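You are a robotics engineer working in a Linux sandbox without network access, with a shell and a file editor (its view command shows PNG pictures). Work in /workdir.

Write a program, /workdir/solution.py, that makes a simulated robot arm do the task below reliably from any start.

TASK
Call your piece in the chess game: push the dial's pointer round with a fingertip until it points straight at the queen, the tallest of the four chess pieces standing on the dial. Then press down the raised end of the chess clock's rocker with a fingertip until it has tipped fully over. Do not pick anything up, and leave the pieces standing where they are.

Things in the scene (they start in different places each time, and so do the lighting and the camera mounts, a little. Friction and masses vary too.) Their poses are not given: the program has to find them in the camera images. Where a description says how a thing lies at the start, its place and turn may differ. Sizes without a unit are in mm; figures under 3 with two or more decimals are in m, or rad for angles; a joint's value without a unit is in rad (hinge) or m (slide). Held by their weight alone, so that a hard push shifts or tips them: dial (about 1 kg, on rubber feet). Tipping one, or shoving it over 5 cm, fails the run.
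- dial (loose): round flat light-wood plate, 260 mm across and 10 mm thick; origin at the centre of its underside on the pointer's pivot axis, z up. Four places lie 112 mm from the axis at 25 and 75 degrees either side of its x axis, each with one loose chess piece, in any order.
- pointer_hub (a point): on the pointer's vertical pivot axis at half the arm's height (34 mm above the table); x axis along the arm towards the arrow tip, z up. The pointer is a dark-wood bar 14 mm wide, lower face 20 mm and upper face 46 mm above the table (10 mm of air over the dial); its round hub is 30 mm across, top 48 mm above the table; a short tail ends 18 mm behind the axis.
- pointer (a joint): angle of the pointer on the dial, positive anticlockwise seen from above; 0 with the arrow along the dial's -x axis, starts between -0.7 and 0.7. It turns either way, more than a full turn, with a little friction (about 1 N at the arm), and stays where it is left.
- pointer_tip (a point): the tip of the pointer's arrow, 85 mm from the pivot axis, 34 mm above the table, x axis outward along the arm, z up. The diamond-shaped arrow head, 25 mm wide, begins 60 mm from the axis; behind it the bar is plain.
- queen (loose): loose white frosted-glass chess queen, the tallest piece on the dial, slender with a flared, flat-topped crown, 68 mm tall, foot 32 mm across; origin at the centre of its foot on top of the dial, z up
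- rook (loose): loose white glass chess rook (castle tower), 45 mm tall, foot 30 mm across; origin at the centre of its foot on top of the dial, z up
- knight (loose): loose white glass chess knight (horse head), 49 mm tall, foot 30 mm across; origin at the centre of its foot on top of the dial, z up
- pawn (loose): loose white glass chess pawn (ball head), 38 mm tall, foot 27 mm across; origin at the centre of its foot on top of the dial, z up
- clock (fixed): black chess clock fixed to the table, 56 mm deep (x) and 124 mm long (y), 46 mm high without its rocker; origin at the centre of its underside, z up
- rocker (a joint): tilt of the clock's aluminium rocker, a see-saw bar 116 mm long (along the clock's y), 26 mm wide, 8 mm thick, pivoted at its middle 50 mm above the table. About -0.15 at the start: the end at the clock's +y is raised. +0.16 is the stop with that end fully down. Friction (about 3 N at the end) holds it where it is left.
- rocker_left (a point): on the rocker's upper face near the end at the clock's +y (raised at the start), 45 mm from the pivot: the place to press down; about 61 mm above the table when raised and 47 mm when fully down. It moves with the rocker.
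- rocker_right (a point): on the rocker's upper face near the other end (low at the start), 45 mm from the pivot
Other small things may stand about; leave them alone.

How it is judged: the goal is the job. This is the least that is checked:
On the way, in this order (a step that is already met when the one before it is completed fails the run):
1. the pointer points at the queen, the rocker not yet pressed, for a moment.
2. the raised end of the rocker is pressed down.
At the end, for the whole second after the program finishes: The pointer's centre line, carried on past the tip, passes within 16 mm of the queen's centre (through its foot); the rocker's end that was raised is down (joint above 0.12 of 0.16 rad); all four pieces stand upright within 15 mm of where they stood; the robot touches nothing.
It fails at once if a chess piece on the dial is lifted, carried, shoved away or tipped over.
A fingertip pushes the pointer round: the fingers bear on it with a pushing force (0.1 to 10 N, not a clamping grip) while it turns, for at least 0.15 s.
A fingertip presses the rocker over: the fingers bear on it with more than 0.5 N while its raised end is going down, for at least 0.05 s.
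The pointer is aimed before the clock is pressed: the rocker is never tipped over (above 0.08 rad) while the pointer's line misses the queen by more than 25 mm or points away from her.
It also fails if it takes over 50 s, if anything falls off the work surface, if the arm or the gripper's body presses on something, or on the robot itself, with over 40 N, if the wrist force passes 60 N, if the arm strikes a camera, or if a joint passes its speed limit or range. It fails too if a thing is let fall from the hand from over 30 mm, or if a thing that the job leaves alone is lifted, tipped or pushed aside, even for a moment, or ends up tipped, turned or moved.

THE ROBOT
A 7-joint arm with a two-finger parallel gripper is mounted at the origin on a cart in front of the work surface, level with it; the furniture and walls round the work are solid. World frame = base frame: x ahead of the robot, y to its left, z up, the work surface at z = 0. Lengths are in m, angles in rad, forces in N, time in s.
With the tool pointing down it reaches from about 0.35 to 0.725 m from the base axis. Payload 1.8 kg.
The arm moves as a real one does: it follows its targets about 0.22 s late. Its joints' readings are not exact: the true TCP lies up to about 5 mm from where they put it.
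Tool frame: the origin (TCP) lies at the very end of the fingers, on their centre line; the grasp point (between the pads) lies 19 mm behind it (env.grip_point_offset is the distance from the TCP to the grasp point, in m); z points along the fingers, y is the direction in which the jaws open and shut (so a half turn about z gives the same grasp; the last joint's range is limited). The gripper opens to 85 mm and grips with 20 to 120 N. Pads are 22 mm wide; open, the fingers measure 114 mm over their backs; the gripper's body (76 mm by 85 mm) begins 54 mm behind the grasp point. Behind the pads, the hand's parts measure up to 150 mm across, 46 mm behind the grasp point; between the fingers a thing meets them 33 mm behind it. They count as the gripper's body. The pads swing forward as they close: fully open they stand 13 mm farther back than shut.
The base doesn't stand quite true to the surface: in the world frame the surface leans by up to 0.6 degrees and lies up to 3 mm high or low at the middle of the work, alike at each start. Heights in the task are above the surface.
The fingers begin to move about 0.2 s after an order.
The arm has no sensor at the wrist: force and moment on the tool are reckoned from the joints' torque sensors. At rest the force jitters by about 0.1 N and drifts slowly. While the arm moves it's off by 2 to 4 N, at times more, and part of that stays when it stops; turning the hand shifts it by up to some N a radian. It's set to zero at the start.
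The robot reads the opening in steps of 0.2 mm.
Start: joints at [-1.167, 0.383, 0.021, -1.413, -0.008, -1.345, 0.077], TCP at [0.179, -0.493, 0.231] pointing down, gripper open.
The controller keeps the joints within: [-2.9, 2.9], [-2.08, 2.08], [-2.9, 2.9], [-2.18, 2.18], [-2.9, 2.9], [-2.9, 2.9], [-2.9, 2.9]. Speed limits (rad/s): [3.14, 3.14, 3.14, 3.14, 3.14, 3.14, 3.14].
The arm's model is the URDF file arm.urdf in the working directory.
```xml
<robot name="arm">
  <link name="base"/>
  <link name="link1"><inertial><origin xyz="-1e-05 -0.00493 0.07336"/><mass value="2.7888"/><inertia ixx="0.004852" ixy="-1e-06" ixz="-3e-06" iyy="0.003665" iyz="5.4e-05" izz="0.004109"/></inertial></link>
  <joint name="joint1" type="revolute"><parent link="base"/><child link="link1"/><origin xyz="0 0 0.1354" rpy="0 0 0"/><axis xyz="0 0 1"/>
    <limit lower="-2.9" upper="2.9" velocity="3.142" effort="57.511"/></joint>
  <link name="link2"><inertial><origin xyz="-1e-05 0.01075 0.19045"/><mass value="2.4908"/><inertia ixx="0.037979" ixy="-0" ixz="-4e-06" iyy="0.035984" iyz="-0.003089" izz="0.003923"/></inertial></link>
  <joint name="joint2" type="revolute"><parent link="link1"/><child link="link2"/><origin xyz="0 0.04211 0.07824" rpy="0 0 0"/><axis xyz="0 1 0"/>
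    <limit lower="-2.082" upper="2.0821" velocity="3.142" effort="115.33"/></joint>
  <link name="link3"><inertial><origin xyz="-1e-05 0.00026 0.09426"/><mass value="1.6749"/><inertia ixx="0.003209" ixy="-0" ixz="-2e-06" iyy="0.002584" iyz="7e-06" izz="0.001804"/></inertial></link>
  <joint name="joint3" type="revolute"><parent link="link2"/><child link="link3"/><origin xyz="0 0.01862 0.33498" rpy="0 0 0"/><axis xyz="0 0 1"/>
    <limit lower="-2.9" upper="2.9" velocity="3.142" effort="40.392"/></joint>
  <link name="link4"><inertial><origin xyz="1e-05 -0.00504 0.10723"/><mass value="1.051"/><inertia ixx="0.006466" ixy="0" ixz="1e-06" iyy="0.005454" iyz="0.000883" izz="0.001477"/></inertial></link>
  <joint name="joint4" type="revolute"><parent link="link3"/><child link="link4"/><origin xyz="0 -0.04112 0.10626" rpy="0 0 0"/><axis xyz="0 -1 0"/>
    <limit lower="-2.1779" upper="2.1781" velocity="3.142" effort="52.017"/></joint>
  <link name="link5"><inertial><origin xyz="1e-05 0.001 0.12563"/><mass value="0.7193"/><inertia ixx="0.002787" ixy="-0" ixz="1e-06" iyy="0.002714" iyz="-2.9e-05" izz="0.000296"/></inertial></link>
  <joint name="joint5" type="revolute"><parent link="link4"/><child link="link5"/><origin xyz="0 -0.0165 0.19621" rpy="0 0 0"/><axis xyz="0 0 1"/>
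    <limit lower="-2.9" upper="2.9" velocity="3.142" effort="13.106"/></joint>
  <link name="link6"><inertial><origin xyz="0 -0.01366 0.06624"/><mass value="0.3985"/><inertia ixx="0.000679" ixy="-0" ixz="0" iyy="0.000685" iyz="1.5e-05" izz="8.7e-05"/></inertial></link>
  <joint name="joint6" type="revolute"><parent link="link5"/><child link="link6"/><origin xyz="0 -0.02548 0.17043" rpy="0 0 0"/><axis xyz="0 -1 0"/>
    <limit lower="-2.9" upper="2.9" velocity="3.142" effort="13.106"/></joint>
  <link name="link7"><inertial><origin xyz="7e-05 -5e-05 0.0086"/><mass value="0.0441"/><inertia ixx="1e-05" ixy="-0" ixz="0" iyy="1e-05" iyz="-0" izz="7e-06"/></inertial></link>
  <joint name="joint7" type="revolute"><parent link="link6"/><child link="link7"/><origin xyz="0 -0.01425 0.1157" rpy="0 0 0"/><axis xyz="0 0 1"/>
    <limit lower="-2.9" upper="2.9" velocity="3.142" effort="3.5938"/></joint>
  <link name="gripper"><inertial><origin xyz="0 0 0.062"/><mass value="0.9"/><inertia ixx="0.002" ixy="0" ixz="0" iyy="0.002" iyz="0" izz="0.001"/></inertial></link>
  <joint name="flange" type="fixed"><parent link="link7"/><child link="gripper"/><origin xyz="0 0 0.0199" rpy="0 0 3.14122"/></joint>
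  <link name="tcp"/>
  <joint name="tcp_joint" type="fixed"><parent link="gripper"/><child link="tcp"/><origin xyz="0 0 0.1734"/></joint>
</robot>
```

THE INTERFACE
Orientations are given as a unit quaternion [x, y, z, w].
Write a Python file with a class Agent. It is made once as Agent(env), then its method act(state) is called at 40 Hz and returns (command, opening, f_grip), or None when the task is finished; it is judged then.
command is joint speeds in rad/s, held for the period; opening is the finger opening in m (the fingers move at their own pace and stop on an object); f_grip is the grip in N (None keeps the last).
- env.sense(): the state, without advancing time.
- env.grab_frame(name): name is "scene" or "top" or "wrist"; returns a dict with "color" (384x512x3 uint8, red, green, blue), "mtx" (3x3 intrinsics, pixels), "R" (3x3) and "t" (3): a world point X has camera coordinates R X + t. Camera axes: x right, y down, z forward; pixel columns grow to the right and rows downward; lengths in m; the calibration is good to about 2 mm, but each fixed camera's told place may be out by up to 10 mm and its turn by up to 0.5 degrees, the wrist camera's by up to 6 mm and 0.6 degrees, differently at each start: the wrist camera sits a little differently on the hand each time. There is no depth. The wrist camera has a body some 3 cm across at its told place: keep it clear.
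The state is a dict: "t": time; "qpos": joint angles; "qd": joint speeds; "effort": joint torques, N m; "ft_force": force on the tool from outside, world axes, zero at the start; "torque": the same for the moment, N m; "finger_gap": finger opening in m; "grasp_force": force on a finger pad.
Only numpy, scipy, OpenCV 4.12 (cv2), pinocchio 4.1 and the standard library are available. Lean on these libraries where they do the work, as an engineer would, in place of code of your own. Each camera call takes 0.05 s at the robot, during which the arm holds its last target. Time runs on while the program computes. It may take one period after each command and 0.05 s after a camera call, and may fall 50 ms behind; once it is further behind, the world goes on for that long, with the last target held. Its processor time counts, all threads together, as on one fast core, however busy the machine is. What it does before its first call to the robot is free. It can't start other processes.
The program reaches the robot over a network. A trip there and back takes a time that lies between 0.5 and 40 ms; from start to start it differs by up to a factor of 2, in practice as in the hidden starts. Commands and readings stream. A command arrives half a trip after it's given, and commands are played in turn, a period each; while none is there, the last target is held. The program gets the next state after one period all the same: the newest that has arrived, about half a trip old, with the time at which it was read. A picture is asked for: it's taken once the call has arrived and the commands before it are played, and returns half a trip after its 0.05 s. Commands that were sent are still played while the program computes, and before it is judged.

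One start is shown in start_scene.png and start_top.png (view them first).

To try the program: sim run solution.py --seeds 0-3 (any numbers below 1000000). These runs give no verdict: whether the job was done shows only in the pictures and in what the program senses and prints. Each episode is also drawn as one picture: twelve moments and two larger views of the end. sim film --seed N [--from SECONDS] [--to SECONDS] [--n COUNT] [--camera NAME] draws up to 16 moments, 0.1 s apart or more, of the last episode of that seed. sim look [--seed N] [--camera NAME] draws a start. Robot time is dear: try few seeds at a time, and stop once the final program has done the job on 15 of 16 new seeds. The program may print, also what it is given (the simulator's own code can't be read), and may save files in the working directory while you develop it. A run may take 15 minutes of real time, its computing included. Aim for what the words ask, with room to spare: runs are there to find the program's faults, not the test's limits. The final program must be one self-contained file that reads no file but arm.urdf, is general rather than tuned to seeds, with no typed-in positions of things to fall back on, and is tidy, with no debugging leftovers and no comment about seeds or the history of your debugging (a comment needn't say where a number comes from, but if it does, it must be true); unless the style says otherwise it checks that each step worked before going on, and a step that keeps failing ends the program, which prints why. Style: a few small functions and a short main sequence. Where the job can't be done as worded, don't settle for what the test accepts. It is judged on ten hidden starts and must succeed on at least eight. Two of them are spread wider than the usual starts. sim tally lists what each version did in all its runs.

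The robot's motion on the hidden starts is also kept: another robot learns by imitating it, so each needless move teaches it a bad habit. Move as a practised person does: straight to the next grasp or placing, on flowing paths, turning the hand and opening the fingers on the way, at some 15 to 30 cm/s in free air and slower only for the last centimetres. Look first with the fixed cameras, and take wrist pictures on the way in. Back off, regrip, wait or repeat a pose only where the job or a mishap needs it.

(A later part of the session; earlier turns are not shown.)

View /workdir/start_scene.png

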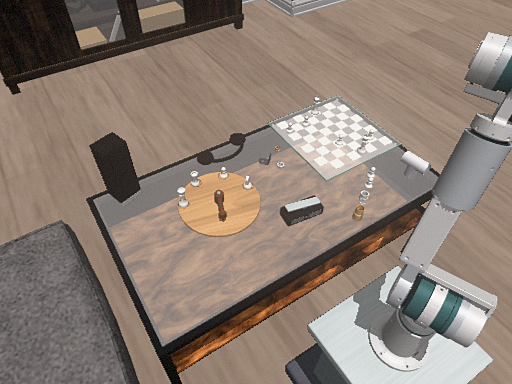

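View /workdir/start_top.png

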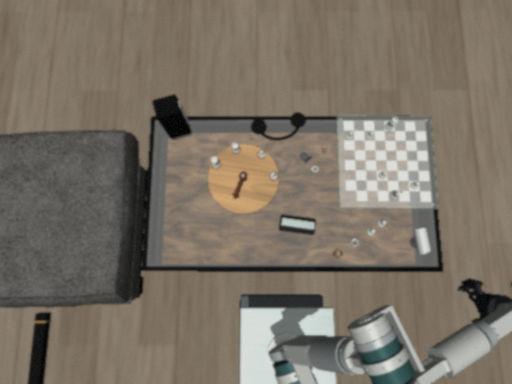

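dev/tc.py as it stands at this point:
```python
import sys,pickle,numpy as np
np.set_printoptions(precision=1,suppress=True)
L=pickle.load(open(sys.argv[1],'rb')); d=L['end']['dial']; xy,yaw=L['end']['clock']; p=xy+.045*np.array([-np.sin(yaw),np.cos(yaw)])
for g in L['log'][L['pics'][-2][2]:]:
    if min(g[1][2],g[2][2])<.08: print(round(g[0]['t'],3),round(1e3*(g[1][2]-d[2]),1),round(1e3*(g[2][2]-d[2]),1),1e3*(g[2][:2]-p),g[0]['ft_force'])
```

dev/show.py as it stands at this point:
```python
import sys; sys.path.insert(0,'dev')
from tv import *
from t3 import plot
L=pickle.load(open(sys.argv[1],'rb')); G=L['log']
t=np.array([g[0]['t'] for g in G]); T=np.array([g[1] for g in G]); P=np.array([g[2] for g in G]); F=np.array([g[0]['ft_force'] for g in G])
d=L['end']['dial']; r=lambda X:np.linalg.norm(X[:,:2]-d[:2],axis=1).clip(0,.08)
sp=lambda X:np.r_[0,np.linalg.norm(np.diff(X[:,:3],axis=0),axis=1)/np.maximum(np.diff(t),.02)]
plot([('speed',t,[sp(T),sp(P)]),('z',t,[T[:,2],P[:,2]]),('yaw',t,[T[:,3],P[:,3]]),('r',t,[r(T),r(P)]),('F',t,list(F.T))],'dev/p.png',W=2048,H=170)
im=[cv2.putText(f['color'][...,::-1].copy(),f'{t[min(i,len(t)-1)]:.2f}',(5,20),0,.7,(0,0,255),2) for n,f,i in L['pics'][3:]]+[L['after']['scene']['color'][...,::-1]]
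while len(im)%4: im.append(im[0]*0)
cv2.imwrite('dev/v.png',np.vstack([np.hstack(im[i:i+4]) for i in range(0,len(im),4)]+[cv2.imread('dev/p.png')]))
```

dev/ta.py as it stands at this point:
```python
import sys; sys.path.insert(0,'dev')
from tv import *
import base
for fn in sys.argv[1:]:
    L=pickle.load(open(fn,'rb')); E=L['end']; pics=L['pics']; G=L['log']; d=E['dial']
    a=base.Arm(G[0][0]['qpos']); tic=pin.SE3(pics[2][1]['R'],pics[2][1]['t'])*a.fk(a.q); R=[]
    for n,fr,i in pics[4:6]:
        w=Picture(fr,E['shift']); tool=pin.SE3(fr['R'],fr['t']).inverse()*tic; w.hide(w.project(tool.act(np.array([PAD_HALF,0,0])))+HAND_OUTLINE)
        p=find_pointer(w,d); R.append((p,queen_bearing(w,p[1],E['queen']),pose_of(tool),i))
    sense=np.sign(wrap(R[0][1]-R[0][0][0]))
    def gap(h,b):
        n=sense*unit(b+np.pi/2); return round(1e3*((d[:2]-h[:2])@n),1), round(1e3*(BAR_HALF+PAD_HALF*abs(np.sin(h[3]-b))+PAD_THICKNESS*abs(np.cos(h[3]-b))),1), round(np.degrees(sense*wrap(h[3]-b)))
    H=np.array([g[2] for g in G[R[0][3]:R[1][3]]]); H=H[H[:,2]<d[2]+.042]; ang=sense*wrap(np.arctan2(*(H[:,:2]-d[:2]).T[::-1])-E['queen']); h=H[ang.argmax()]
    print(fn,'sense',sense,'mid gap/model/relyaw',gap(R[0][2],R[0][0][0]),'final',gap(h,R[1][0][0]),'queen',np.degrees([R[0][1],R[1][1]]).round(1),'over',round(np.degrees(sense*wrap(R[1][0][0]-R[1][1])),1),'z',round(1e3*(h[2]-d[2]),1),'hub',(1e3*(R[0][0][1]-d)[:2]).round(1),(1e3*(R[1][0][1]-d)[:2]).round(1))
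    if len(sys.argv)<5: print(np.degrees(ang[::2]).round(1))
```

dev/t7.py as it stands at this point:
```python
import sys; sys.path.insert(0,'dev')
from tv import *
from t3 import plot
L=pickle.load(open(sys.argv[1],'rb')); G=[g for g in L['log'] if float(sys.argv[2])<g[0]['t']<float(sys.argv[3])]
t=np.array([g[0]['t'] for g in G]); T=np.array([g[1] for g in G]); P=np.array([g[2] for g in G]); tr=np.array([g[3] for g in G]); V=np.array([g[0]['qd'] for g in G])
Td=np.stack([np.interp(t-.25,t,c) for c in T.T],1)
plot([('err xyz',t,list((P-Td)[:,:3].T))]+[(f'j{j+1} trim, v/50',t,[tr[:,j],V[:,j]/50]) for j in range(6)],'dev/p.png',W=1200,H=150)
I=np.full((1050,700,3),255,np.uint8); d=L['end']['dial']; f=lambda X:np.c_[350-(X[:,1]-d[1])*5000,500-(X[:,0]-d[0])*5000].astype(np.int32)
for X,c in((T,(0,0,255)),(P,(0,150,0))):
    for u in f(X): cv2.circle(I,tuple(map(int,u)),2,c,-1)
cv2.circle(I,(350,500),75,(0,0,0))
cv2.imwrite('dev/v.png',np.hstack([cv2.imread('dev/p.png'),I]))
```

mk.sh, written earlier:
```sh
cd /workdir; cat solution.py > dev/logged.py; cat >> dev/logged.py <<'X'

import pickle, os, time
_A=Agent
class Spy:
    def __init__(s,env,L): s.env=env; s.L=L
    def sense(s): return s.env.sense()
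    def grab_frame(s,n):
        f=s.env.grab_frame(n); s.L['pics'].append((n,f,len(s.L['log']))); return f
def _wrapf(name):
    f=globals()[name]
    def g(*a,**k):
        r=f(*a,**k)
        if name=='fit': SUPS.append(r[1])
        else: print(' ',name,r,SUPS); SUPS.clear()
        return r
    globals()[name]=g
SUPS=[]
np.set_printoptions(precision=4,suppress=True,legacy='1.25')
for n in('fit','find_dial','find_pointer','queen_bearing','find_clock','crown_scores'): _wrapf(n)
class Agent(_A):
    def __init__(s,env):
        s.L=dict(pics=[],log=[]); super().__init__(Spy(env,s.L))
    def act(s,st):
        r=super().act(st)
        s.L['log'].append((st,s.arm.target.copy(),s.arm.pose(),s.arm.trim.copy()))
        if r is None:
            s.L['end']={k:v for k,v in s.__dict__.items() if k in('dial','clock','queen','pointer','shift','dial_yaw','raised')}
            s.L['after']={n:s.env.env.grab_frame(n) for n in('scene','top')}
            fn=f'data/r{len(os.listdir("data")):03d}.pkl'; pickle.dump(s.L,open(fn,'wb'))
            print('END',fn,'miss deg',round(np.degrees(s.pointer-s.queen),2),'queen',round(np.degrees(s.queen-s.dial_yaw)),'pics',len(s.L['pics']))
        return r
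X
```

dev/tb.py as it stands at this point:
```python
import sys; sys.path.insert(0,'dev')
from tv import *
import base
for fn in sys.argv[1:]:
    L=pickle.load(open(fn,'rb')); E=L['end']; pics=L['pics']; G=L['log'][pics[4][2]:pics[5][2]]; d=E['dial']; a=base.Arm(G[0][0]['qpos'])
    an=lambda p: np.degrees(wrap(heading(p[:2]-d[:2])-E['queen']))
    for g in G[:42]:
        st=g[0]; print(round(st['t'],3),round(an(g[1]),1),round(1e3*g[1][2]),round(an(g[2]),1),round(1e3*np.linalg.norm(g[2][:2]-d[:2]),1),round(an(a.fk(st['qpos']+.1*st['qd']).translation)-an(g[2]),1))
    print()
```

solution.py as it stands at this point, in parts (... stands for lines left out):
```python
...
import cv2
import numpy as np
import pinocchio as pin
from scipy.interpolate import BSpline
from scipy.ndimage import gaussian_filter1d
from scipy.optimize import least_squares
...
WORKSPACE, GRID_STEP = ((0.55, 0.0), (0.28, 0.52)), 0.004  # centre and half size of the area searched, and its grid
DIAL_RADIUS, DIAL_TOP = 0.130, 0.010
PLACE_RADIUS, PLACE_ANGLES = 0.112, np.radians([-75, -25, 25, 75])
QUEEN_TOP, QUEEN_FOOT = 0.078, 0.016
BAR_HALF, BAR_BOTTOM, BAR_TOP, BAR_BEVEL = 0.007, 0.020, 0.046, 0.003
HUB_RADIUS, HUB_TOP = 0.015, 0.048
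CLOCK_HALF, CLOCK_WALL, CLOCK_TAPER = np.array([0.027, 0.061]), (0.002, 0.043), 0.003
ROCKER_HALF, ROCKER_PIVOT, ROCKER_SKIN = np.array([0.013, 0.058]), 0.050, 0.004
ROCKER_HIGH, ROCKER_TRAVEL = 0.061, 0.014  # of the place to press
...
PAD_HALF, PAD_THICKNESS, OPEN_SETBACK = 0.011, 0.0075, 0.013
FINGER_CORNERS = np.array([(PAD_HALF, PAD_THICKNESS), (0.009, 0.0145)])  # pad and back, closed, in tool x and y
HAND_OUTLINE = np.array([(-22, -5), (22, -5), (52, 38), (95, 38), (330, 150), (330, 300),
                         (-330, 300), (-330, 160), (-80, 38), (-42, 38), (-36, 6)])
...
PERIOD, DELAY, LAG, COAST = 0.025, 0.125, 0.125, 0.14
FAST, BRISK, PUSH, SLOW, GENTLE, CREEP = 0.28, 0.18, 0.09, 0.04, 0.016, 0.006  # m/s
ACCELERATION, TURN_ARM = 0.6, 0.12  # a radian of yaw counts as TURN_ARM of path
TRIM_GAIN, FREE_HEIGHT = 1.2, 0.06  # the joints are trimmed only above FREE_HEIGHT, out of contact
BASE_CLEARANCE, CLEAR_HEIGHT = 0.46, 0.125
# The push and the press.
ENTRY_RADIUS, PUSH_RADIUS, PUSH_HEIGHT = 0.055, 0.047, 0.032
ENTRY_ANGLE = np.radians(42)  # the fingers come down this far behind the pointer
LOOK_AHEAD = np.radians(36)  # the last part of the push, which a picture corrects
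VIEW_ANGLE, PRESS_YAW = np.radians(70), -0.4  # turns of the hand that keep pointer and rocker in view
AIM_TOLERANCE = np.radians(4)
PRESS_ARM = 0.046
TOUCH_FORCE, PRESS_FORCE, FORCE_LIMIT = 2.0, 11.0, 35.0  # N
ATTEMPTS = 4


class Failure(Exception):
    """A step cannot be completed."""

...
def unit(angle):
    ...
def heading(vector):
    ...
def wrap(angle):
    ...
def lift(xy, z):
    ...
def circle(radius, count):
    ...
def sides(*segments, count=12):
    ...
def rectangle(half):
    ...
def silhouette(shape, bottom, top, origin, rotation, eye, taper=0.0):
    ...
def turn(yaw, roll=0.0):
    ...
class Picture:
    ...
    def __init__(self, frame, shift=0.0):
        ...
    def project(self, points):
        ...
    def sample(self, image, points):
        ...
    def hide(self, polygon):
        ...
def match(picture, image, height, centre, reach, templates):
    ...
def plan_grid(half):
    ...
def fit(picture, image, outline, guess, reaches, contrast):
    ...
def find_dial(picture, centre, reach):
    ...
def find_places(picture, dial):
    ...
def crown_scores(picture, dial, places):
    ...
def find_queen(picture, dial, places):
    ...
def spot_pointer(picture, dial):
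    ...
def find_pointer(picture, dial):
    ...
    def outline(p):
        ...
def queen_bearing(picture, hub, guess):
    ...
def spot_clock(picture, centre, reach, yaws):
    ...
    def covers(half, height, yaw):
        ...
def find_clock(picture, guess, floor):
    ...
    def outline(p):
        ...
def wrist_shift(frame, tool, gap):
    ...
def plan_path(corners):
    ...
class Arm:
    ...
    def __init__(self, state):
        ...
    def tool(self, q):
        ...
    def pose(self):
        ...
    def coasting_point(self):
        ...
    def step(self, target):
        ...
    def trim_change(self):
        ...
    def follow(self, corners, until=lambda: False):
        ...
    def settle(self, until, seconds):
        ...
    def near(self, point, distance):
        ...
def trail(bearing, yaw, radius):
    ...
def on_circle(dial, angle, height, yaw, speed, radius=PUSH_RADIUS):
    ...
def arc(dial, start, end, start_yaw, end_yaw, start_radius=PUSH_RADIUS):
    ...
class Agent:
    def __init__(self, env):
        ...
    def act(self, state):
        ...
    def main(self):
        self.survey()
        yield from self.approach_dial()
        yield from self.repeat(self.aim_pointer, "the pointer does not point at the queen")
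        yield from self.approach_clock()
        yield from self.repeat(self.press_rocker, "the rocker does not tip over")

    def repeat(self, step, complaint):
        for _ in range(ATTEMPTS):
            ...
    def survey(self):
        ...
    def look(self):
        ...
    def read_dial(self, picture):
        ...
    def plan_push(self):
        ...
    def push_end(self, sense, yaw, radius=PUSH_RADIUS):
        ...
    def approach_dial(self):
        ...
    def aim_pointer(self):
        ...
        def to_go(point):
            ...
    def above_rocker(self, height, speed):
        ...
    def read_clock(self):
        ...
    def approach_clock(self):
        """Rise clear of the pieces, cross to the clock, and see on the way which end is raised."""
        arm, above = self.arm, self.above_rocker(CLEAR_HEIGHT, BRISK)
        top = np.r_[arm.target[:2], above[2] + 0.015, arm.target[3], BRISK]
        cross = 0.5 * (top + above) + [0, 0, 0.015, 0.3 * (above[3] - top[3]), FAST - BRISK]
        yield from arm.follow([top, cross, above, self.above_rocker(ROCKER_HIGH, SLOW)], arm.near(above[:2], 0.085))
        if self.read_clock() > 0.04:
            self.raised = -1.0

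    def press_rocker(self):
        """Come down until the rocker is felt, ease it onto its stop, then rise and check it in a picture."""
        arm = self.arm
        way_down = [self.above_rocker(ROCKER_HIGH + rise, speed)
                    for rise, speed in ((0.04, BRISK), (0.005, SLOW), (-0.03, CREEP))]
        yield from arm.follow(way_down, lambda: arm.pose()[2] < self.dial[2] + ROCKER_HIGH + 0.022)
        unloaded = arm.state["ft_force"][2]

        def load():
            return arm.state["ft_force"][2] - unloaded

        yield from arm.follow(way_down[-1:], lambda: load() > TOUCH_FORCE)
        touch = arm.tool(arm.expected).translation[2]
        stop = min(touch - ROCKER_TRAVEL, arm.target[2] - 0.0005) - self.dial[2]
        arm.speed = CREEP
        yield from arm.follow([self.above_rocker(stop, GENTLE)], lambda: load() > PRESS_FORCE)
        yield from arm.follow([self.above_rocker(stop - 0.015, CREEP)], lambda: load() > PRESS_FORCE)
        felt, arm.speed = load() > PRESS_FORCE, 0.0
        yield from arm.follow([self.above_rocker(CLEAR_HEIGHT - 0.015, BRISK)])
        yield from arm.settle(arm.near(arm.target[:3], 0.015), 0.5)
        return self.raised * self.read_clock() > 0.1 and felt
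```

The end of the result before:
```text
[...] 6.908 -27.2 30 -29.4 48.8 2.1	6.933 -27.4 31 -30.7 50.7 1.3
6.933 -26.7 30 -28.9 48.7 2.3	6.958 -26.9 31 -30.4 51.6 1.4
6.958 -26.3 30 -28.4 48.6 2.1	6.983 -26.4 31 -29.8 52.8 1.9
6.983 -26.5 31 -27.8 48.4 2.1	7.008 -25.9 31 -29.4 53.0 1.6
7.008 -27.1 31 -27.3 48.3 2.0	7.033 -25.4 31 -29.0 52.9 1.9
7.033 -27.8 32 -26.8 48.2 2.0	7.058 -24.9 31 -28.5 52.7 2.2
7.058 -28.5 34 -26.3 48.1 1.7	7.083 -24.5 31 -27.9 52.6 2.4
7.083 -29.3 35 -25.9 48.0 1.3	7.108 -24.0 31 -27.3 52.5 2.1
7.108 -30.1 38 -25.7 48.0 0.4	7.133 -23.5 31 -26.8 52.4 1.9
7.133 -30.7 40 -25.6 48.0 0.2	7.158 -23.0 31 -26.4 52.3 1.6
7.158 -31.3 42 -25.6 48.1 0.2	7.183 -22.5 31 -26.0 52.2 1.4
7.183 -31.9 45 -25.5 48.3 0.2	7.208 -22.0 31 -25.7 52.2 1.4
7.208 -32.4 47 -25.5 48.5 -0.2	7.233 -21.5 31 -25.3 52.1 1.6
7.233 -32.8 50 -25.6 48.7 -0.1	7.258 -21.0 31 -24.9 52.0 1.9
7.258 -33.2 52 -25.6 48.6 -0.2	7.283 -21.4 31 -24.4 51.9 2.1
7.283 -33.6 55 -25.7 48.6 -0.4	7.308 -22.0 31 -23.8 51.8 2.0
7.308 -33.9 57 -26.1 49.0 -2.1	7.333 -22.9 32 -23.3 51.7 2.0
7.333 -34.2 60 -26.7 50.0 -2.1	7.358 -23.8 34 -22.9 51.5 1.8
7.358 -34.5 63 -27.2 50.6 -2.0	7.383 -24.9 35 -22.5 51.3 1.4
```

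```bash
cd /workdir; python - <<'E'
s=open('solution.py').read()
s=s.replace("arm.near(above[:2], 0.085)","arm.near(above[:2], 0.078)")
s=s.replace('''"the rocker does not tip over")
''','''"the rocker does not tip over")
        miss = PLACE_RADIUS * abs(self.queen - self.pointer)
        print(f"Done: the pointer's line passes {1000 * miss:.1f} mm from the queen, and the clock is pressed.")
''')
open('solution.py','w').write(s)
E
sim run solution.py --seeds 2000-2007
```

```text
seed 2000: ran (11.36 s)
  peaks (forces smoothed over 0.04 s; joint_speed as a share of its limit): {'wrist_N': 16.54, 'joint_speed': 0.16}
  printed:
    Done: the pointer's line passes 3.1 mm from the queen, and the clock is pressed.
seed 2001: ran (12.23 s)
  peaks (forces smoothed over 0.04 s; joint_speed as a share of its limit): {'wrist_N': 18.17, 'joint_speed': 0.39}
  printed:
    Done: the pointer's line passes 0.3 mm from the queen, and the clock is pressed.
seed 2002: ran (10.63 s)
  peaks (forces smoothed over 0.04 s; joint_speed as a share of its limit): {'wrist_N': 13.69, 'joint_speed': 0.24}
  printed:
    Done: the pointer's line passes 1.3 mm from the queen, and the clock is pressed.
seed 2003: ran (11.63 s)
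  peaks (forces smoothed over 0.04 s; joint_speed as a share of its limit): {'wrist_N': 16.93, 'joint_speed': 0.25}
  printed:
    Done: the pointer's line passes 1.5 mm from the queen, and the clock is pressed.
seed 2004: ran (11.21 s)
  peaks (forces smoothed over 0.04 s; joint_speed as a share of its limit): {'wrist_N': 29.55, 'joint_speed': 0.2}
  printed:
    Done: the pointer's line passes 3.5 mm from the queen, and the clock is pressed.
seed 2005: ran (11.16 s)
  peaks (forces smoothed over 0.04 s; joint_speed as a share of its limit): {'wrist_N': 15.38, 'joint_speed': 0.23}
  printed:
    Done: the pointer's line passes 4.1 mm from the queen, and the clock is pressed.
seed 2006: ran (11.64 s)
  peaks (forces smoothed over 0.04 s; joint_speed as a share of its limit): {'wrist_N': 15.32, 'joint_speed': 0.16}
  printed:
    Done: the pointer's line passes 0.2 mm from the queen, and the clock is pressed.
seed 2007: ran (11.14 s)
  peaks (forces smoothed over 0.04 s; joint_speed as a share of its limit): {'wrist_N': 15.33, 'joint_speed': 0.31}
  printed:
    Done: the pointer's line passes 3.6 mm from the queen, and the clock is pressed.
seed 2000 drawn, picture: /workdir/pics/film_31_2000.png
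seed 2001 drawn, picture: /workdir/pics/film_31_2001.png
seed 2002 drawn, picture: /workdir/pics/film_31_2002.png
seed 2003 drawn, picture: /workdir/pics/film_31_2003.png
seed 2004 drawn, picture: /workdir/pics/film_31_2004.png
seed 2005 drawn, picture: /workdir/pics/film_31_2005.png
seed 2006 drawn, picture: /workdir/pics/film_31_2006.png
seed 2007 drawn, picture: /workdir/pics/film_31_2007.png
8 run
```

```bash
cd /workdir; cp pics/film_31_2004.png dev/w.png; sh dev/mk.sh; sim run dev/logged.py --seeds 2004 | grep "seed\|peaks\|END\|Stop"; python dev/tc.py data/r023.pkl | head -42
```

View /workdir/dev/w.png

```text
seed 2004: ran (11.32 s)
  peaks (forces smoothed over 0.04 s; joint_speed as a share of its limit): {'wrist_N': 29.55, 'joint_speed': 0.2}
    END data/r023.pkl miss deg 1.79 queen 76 pics 8
seed 2004 drawn, picture: /workdir/pics/film_32_2004.png
8.433 79.2 104.6 [1.5 9.9] [-0.8  1.4 -0.3]
8.458 77.1 101.5 [1.1 8.5] [-0.6  1.7 -0.1]
8.483 75.0 98.4 [0.8 7.3] [-0.1  1.3 -0.3]
8.508 73.2 95.3 [0.5 6.2] [ 0.3  1.2 -0.1]
8.533 71.4 92.3 [0.2 5.4] [0.2 1.2 0.4]
8.558 69.7 89.3 [-0.1  4.7] [-0.4  1.3  0.4]
8.583 68.2 86.5 [-0.3  4.2] [-0.3  1.4  0.1]
8.608 66.7 83.8 [-0.5  3.9] [-0.7  1.8  0.4]
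8.633 65.2 81.2 [-0.6  3.7] [-0.8  2.3  0.6]
8.658 63.7 78.8 [-0.7  3.5] [-1.   2.5  0.1]
8.683 62.3 76.5 [-0.8  3.3] [-0.7  2.2  0.1]
8.708 60.9 74.3 [-0.8  3.2] [-0.8  2.2 -0.3]
8.733 59.6 72.3 [-0.9  3.2] [-1.   2.  -0.2]
8.758 58.3 70.3 [-0.9  3.1] [-1.1  2.2 -0.4]
8.783 57.0 68.5 [-0.9  3. ] [-1.1  2.1 -0.4]
8.808 55.8 66.8 [-0.9  2.9] [-1.2  2.3  2. ]
8.833 54.7 65.4 [-0.8  3.2] [-0.7  2.6  2.4]
8.858 53.5 64.0 [-0.6  3.4] [-0.7  2.9  2.3]
8.883 52.5 62.5 [-0.5  3.7] [-0.6  2.8  2.3]
8.908 51.4 61.0 [-0.4  3.8] [-0.8  3.1  2.1]
8.933 50.4 59.6 [-0.4  3.9] [-0.9  2.5  2.5]
8.958 50.0 58.3 [-0.3  4. ] [-0.9  2.5  3. ]
8.983 49.6 57.0 [-0.3  4.1] [-0.8  2.9  2.9]
9.008 49.2 55.7 [-0.3  4.1] [-0.8  2.5  2.6]
9.033 48.8 54.4 [-0.3  4.1] [-0.7  2.5  2.5]
9.058 48.5 53.2 [-0.3  4. ] [-0.3  2.7  2.2]
9.083 48.4 52.3 [-0.3  3.9] [-0.7  3.4  8.1]
9.108 48.3 52.2 [-0.3  3.9] [-0.1  3.9 11.1]
9.133 48.7 52.0 [-0.3  3.9] [-1.7  4.8 15.5]
9.158 49.4 51.8 [-0.2  3.8] [-2.8  5.5 19.7]
9.183 50.6 51.7 [-0.2  3.8] [-3.5  6.1 21.6]
9.208 52.1 51.6 [-0.2  3.8] [-4.1  6.4 24. ]
9.233 53.9 51.5 [-0.2  3.7] [-4.5  6.7 25.9]
9.258 56.2 51.4 [-0.2  3.7] [-4.8  6.9 27.1]
9.283 58.8 51.4 [-0.2  3.7] [-5.1  7.2 28.4]
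9.308 61.8 51.4 [-0.1  3.7] [-5.4  7.1 28.6]
9.333 65.2 51.4 [-0.1  3.7] [-5.3  6.8 25.2]
9.358 68.9 51.6 [-0.1  3.8] [-4.7  6.  21.2]
9.383 73.1 51.8 [-0.2  3.8] [-3.2  5.2 16.2]
9.408 77.6 52.2 [-0.3  3.9] [-1.   4.1  9.7]
9.433 82.1 52.5 [-0.3  3.9] [-0.2  3.2  3.5]
9.458 86.3 53.0 [-0.3  4. ] [ 1.   2.1 -2.6]
```

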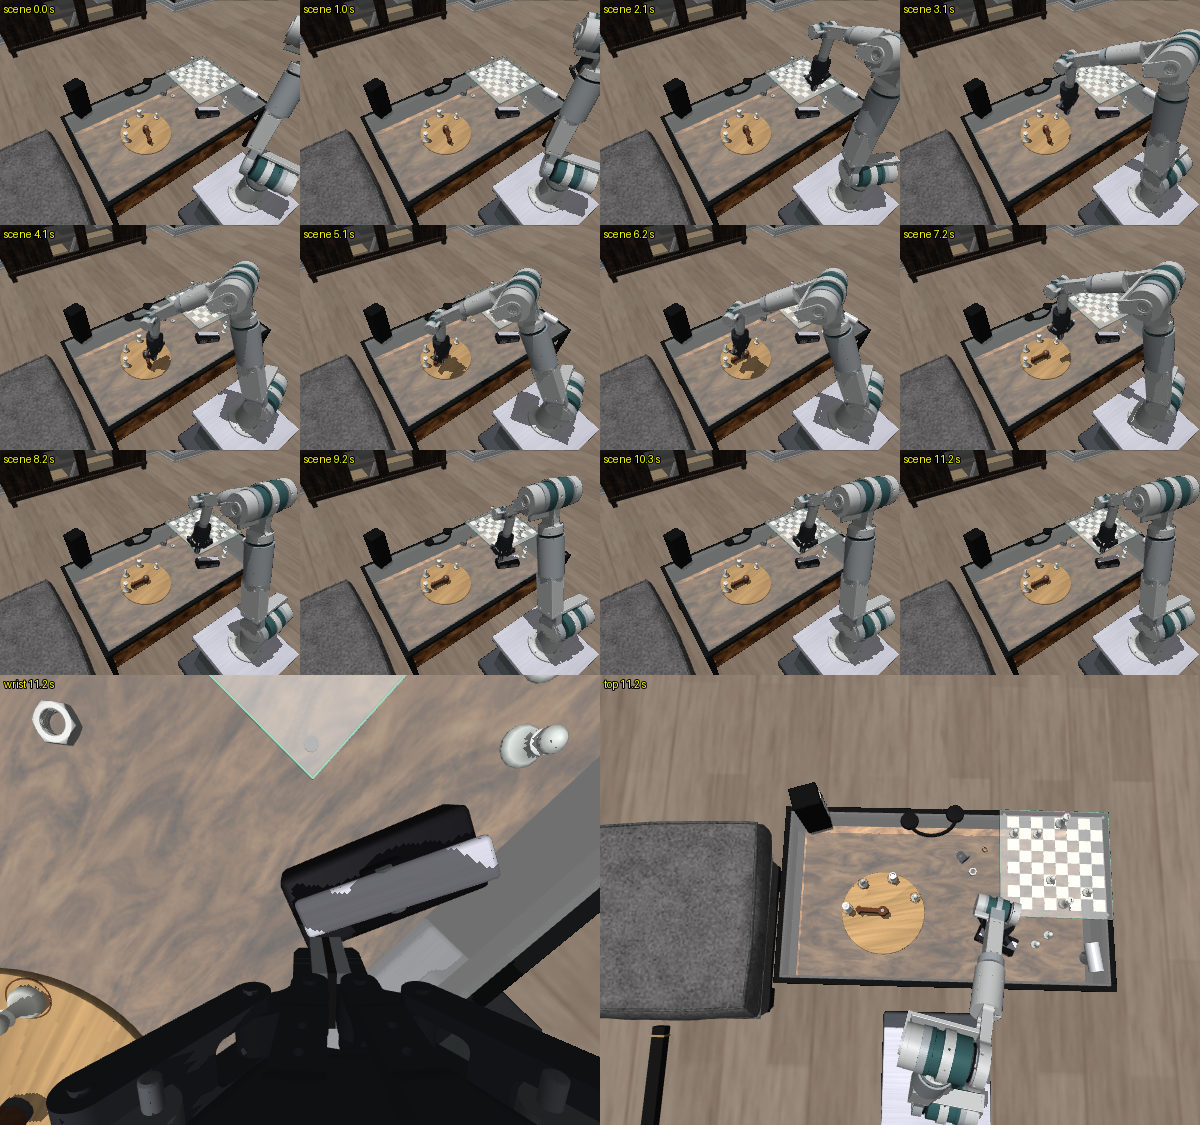

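```bash
cd /workdir; python - <<'E'
s=open('solution.py').read()
def rep(a,b):
    global s
    assert s.count(a)==1,a
    s=s.replace(a,b)
rep("= 2.0, 11.0, 35.0","= 1.5, 11.0, 40.0")
rep("""        yield from arm.follow(way_down, lambda: arm.pose()[2] < self.dial[2] + ROCKER_HIGH + 0.022)
""","""
        def air():
            return arm.pose()[2] - self.dial[2] - ROCKER_HIGH

        yield from arm.follow(way_down, lambda: air() < 0.02)
""")
rep("lambda: load() > TOUCH_FORCE)","lambda: load() > TOUCH_FORCE or air() < 0.004)")
rep("Come down until the rocker is felt, ease it onto its stop, then rise and check it in a picture.","Come down to the rocker, ease it over until its stop is felt, then rise and check it in a picture.")
open('solution.py','w').write(s)
E
sim run solution.py --seeds 3000-3007 | grep -v "drawn\|printed"
```

```text
seed 3000: ran (11.76 s)
  peaks (forces smoothed over 0.04 s; joint_speed as a share of its limit): {'wrist_N': 13.29, 'joint_speed': 0.18}
    Done: the pointer's line passes 2.8 mm from the queen, and the clock is pressed.
seed 3001: ran (12.27 s)
  peaks (forces smoothed over 0.04 s; joint_speed as a share of its limit): {'wrist_N': 17.87, 'joint_speed': 0.17}
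    Done: the pointer's line passes 1.8 mm from the queen, and the clock is pressed.
seed 3002: ran (11.43 s)
  peaks (forces smoothed over 0.04 s; joint_speed as a share of its limit): {'wrist_N': 12.49, 'joint_speed': 0.18}
    Done: the pointer's line passes 2.8 mm from the queen, and the clock is pressed.
seed 3003: ran (11.26 s)
  peaks (forces smoothed over 0.04 s; joint_speed as a share of its limit): {'wrist_N': 13.49, 'joint_speed': 0.18}
    Done: the pointer's line passes 2.1 mm from the queen, and the clock is pressed.
seed 3004: ran (20.59 s)
  peaks (forces smoothed over 0.04 s; joint_speed as a share of its limit): {'wrist_N': 17.68, 'joint_speed': 0.45}
    Done: the pointer's line passes 2.4 mm from the queen, and the clock is pressed.
seed 3005: ran (12.72 s)
  peaks (forces smoothed over 0.04 s; joint_speed as a share of its limit): {'wrist_N': 16.0, 'joint_speed': 0.22}
    Done: the pointer's line passes 1.1 mm from the queen, and the clock is pressed.
seed 3006: ran (10.93 s)
  peaks (forces smoothed over 0.04 s; joint_speed as a share of its limit): {'wrist_N': 11.81, 'joint_speed': 0.33}
    Done: the pointer's line passes 2.0 mm from the queen, and the clock is pressed.
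seed 3007: ran (10.92 s)
  peaks (forces smoothed over 0.04 s; joint_speed as a share of its limit): {'wrist_N': 16.78, 'joint_speed': 0.29}
    Done: the pointer's line passes 0.5 mm from the queen, and the clock is pressed.
8 run
```

```bash
cd /workdir; sh dev/mk.sh; sim run dev/logged.py --seeds 3004; python dev/show.py data/r024.pkl
```

View /workdir/dev/v.png

```text
seed 3004: ran (20.69 s)
  peaks (forces smoothed over 0.04 s; joint_speed as a share of its limit): {'wrist_N': 17.68, 'joint_speed': 0.45}
  printed:
      find_dial [ 0.5783  0.2552 -0.0033] [31, 81]
      crown_scores [-0.239   0.7047 -0.2797 -0.4459] []
      find_dial [0.5861 0.2588 0.0004] [27]
      find_pointer (2.6614117397988224, array([0.584 , 0.2597, 0.0004])) [51]
      queen_bearing -0.31415926535897937 [12]
      find_pointer (5.365648915462481, array([0.5844, 0.2547, 0.0004])) [39]
      queen_bearing -0.30678281078157715 [24]
      find_pointer (6.059043080744872, array([0.583 , 0.2544, 0.0004])) [46]
      queen_bearing -0.309480525850026 [27]
      find_pointer (6.055422407899417, array([0.5828, 0.2518, 0.0004])) [47]
      queen_bearing -0.3085701934314145 [22]
      find_pointer (5.863114851530689, array([0.5825, 0.2525, 0.0004])) [44]
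      queen_bearing -0.3036267392439141 [26]
      find_pointer (5.87150823609688, array([0.5826, 0.2553, 0.0004])) [50]
      queen_bearing -0.3054377636717925 [31]
      find_pointer (5.996087584762151, array([0.5829, 0.2545, 0.0004])) [50]
      queen_bearing -0.30884520305152613 [27]
      find_clock ((array([ 0.5488, -0.0752]), 0.5720628548477661), -0.1606921257801131) [46]
      find_clock ((array([ 0.55  , -0.0731]), 0.5725798596873274), 0.1782650811176493) [65]
    Done: the pointer's line passes 2.4 mm from the queen, and the clock is pressed.
    END data/r024.pkl miss deg 1.25 queen -25 pics 12
seed 3004 drawn, picture: /workdir/pics/film_41_3004.png
1 run
```

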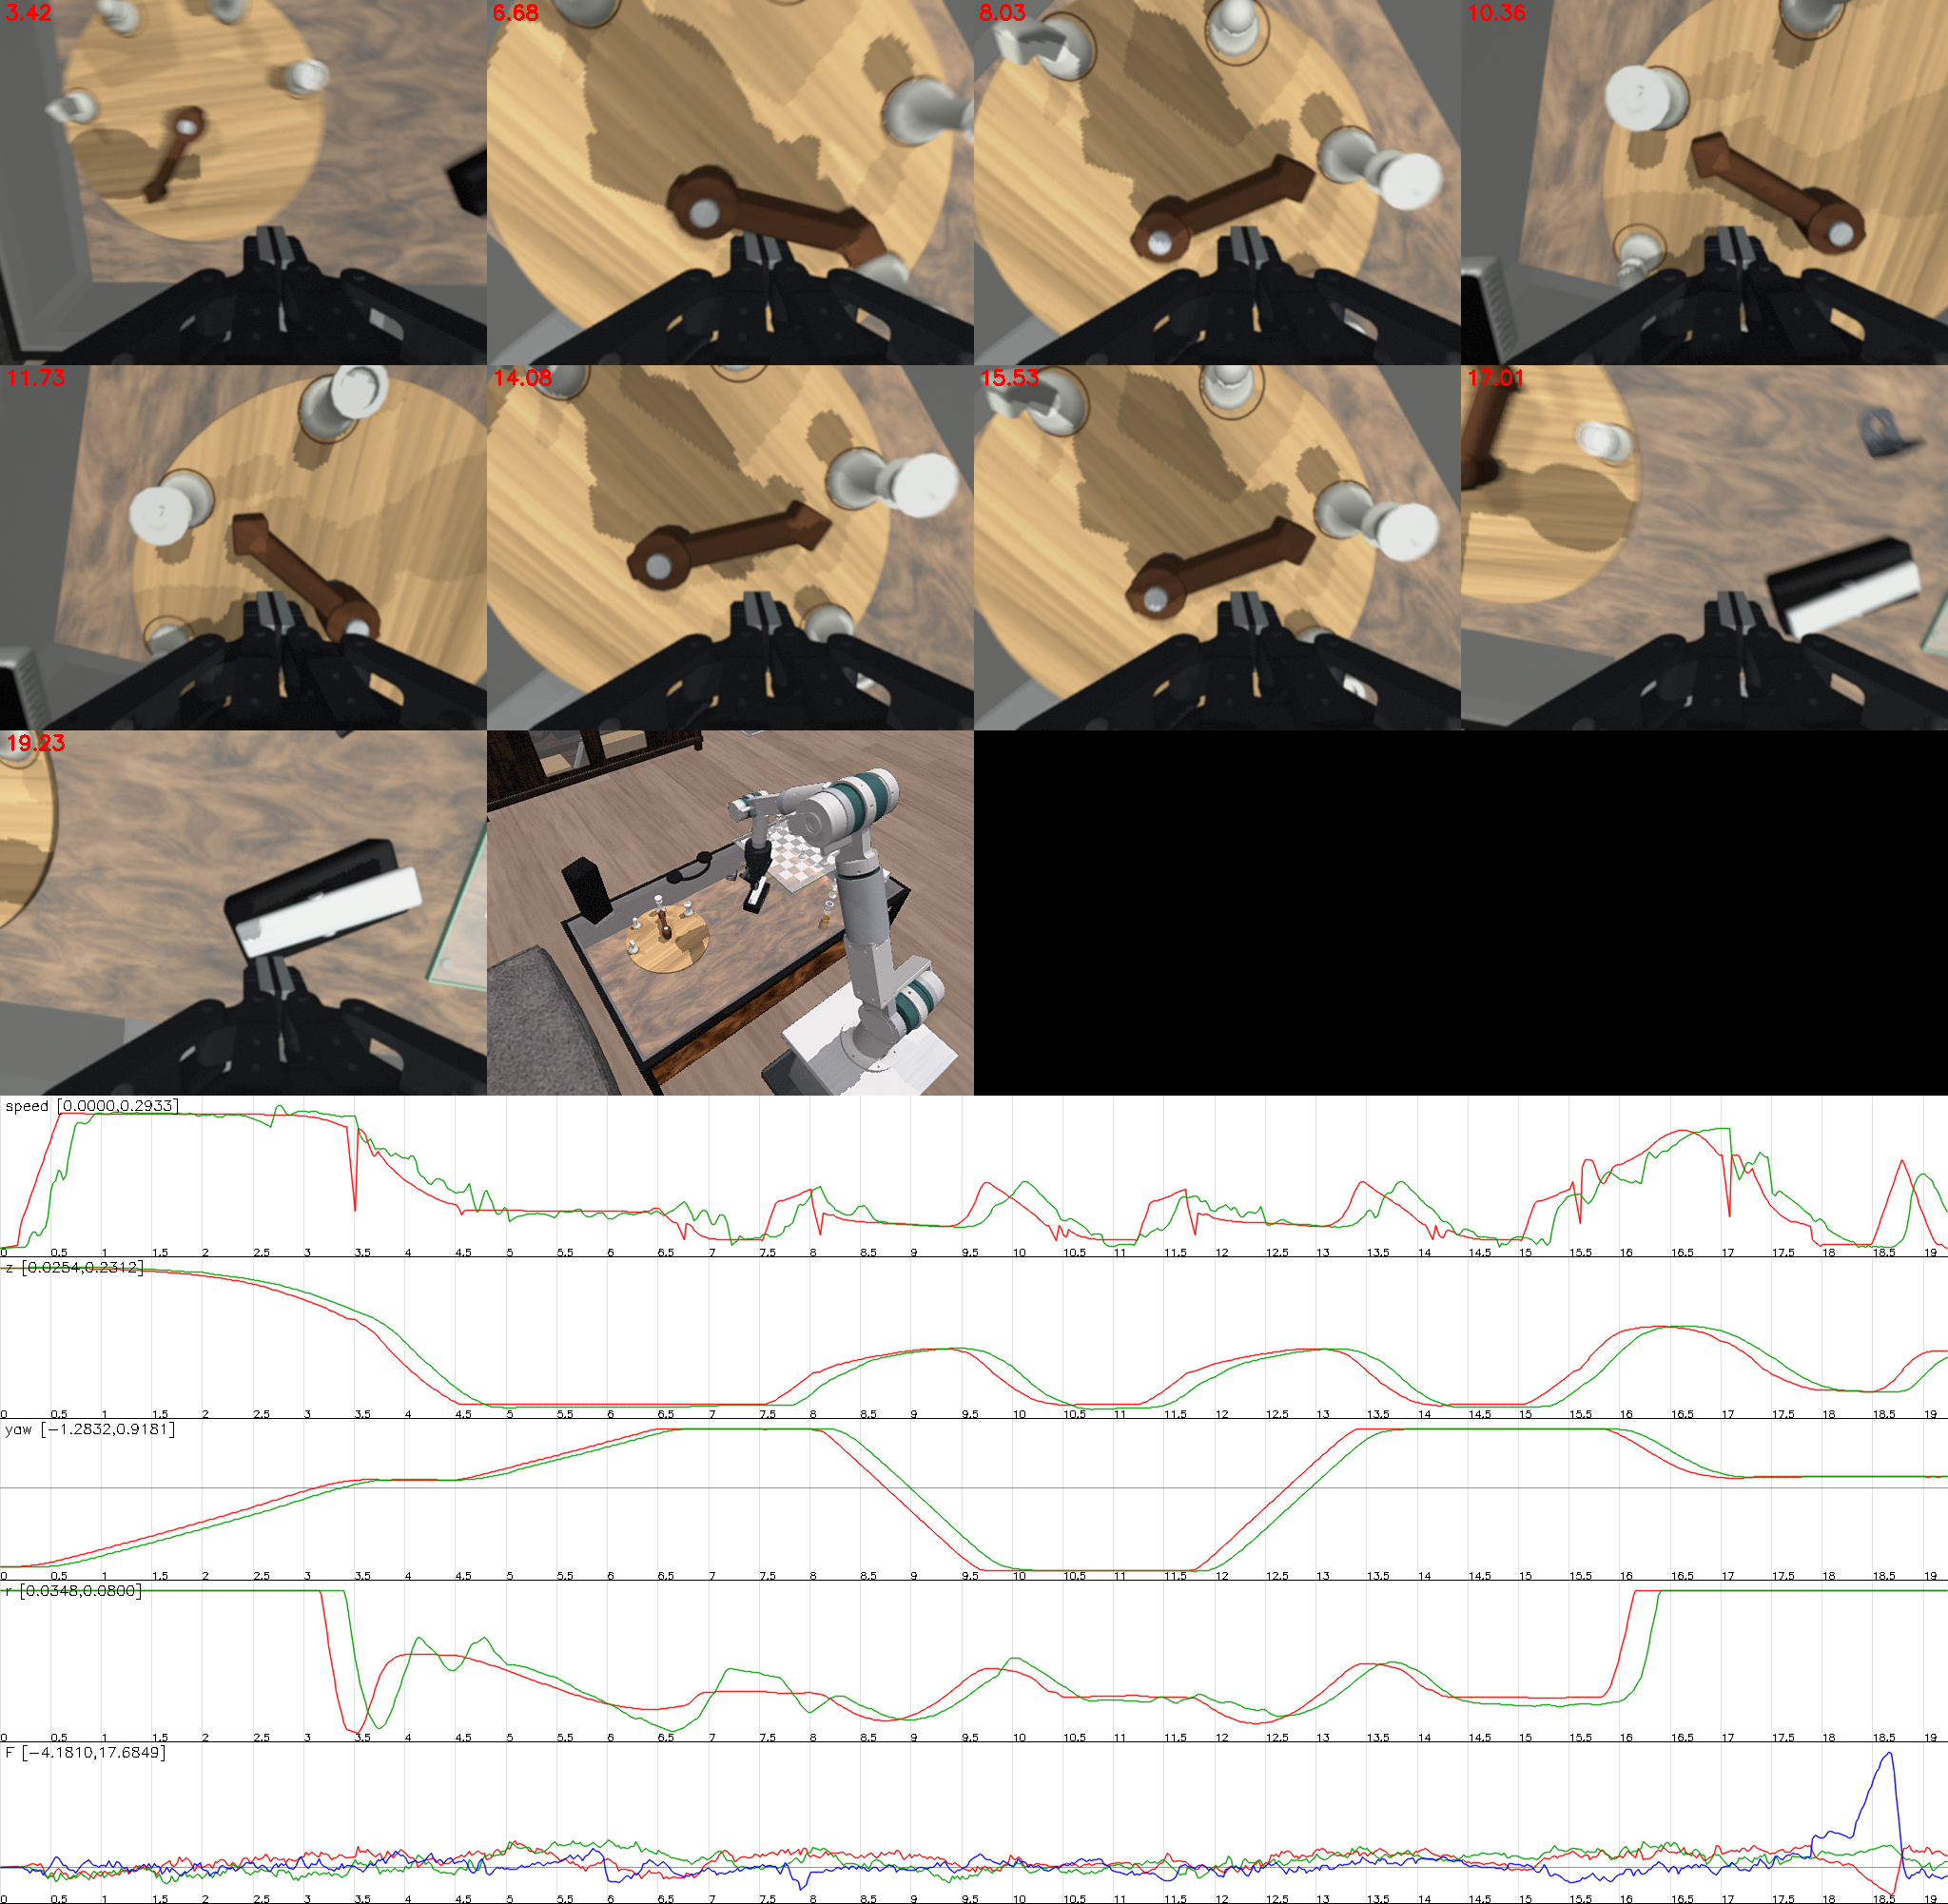

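```bash
cd /workdir; python dev/ta.py data/r024.pkl 2>&1 | sed 's/np.float64//g'; python dev/tb.py data/r024.pkl > /tmp/a; sed 's/pics\[4\]\[2\]:pics\[5\]\[2\]/pics[6][2]:pics[7][2]/' dev/tb.py > dev/tb2.py; python dev/tb2.py data/r024.pkl > /tmp/b; paste /tmp/a /tmp/b; python dev/t7.py data/r024.pkl 3.5 8.2
```

View /workdir/dev/v.png

```text
data/r024.pkl sense 1.0 mid gap/model/relyaw ((19.6), (19.5), 104) final ((22.5), (20.1), 65) queen [-17.6 -17.7] over 4.9 z 31.2 hub [1.5 0.3] [ 0.1 -0.1]
[-68.5 -53.8 -48.5 -44.5 -40.4 -37.3 -35.4 -34.  -32.7 -31.8 -31.3 -30.9 -29.8 -28.9 -27.9 -26.9 -25.7 -24.3 -23.1 -21.8 -21.1 -21.7 -22.8 -24.1 -23.9]
6.683 -40.0 32 -68.5 35.4 13.4	10.358 41.3 34 43.6 52.7 -1.8
6.758 -38.4 32 -57.2 36.5 13.4	10.433 40.6 33 42.0 50.9 -2.2
6.783 -36.8 32 -53.8 37.1 11.7	10.458 39.8 32 41.4 50.4 -2.6
6.808 -35.4 32 -50.9 37.7 9.8	10.483 39.1 32 40.8 49.9 -2.6
6.833 -34.3 32 -48.5 38.3 8.0	10.508 38.5 31 40.2 49.5 -2.3
6.858 -33.8 32 -46.6 38.7 7.6	10.533 37.8 31 39.7 49.0 -2.1
6.883 -33.8 32 -44.5 39.2 7.6	10.558 36.9 32 39.2 48.5 -2.1
6.908 -33.5 32 -42.4 40.1 7.6	10.583 36.0 32 38.7 47.9 -2.0
6.933 -33.0 32 -40.4 41.3 6.6	10.608 35.1 32 38.2 47.3 -2.2
6.958 -32.4 32 -38.6 42.8 5.4	10.633 34.2 32 37.6 46.8 -2.6
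6.983 -31.7 32 -37.3 44.3 4.2	10.658 33.4 32 37.0 46.3 -2.7
7.008 -31.2 32 -36.2 45.6 3.4	10.683 32.7 32 36.3 45.9 -3.1
7.033 -30.6 32 -35.4 46.6 2.7	10.708 32.0 32 35.5 45.5 -3.5
7.058 -30.1 32 -34.7 47.6 2.3	10.733 31.4 32 34.7 45.2 -3.3
7.083 -29.5 32 -34.0 48.9 2.4	10.758 30.8 32 33.9 44.9 -3.2
7.108 -29.0 32 -33.4 50.5 2.3	10.783 30.2 32 33.1 44.8 -3.6
7.133 -28.5 32 -32.7 52.0 2.3	10.808 29.7 32 32.1 44.9 -3.5
7.158 -28.1 32 -32.2 53.6 1.4	10.833 29.1 32 31.3 45.0 -3.4
7.183 -27.6 32 -31.8 54.9 1.6	10.858 28.6 32 30.5 45.1 -3.3
7.208 -27.1 32 -31.3 55.1 2.2	10.883 28.1 32 29.7 45.2 -3.1
7.233 -26.6 32 -31.3 55.0 -0.6	10.908 27.6 32 29.5 45.2 1.0
7.258 -26.1 32 -31.3 54.7 0.7	10.933 27.1 32 29.4 45.2 -0.5
7.283 -25.7 32 -30.9 54.7 2.4	10.958 26.6 32 29.5 45.2 -0.0
7.308 -25.2 32 -30.3 54.5 2.2	10.983 26.1 32 29.4 45.2 0.3
7.333 -24.7 32 -29.8 54.4 2.0	11.008 25.6 32 29.5 45.2 -0.0
7.358 -24.2 32 -29.4 54.3 1.7	11.033 25.1 32 29.4 45.1 -0.4
7.383 -23.7 32 -28.9 54.2 2.0	11.058 24.6 32 29.2 45.1 -0.5
7.408 -23.3 32 -28.4 54.1 1.9	11.083 24.2 32 29.1 45.0 -0.4
7.433 -22.8 32 -27.9 54.0 2.0	11.108 23.7 32 29.1 45.0 0.0
7.458 -22.3 32 -27.4 53.9 2.1	11.133 23.2 32 29.1 45.0 0.0
7.483 -21.8 32 -26.9 53.8 2.1	11.158 22.7 32 29.2 44.9 0.5
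7.508 -21.3 32 -26.3 53.6 2.6	11.183 22.2 32 29.2 44.8 -0.8
7.533 -21.7 33 -25.7 53.5 2.8	11.208 21.7 32 29.1 44.8 -1.0
7.558 -22.3 33 -25.0 53.2 3.0	11.233 22.0 33 28.5 44.8 -3.0
7.583 -23.1 34 -24.3 53.0 2.6	11.258 22.6 33 27.7 44.7 -3.6
7.608 -24.0 35 -23.7 52.8 2.4	11.283 23.4 34 26.8 44.6 -3.1
7.633 -25.0 37 -23.1 52.6 2.1	11.308 24.2 35 26.1 44.5 -2.8
7.658 -26.0 39 -22.5 52.4 2.6	11.333 25.1 37 25.4 44.5 -3.5
7.683 -26.9 41 -21.8 52.3 2.7	11.358 26.1 39 24.4 44.6 -4.0
7.708 -27.7 44 -21.2 52.1 1.9	11.383 26.9 42 23.5 44.9 -3.4
7.733 -28.4 46 -21.1 51.2 -0.8	11.408 27.6 44 22.6 45.4 -3.1
7.758 -29.0 48 -21.4 50.2 -1.1	11.433 28.2 46 21.9 45.9 -2.7
```

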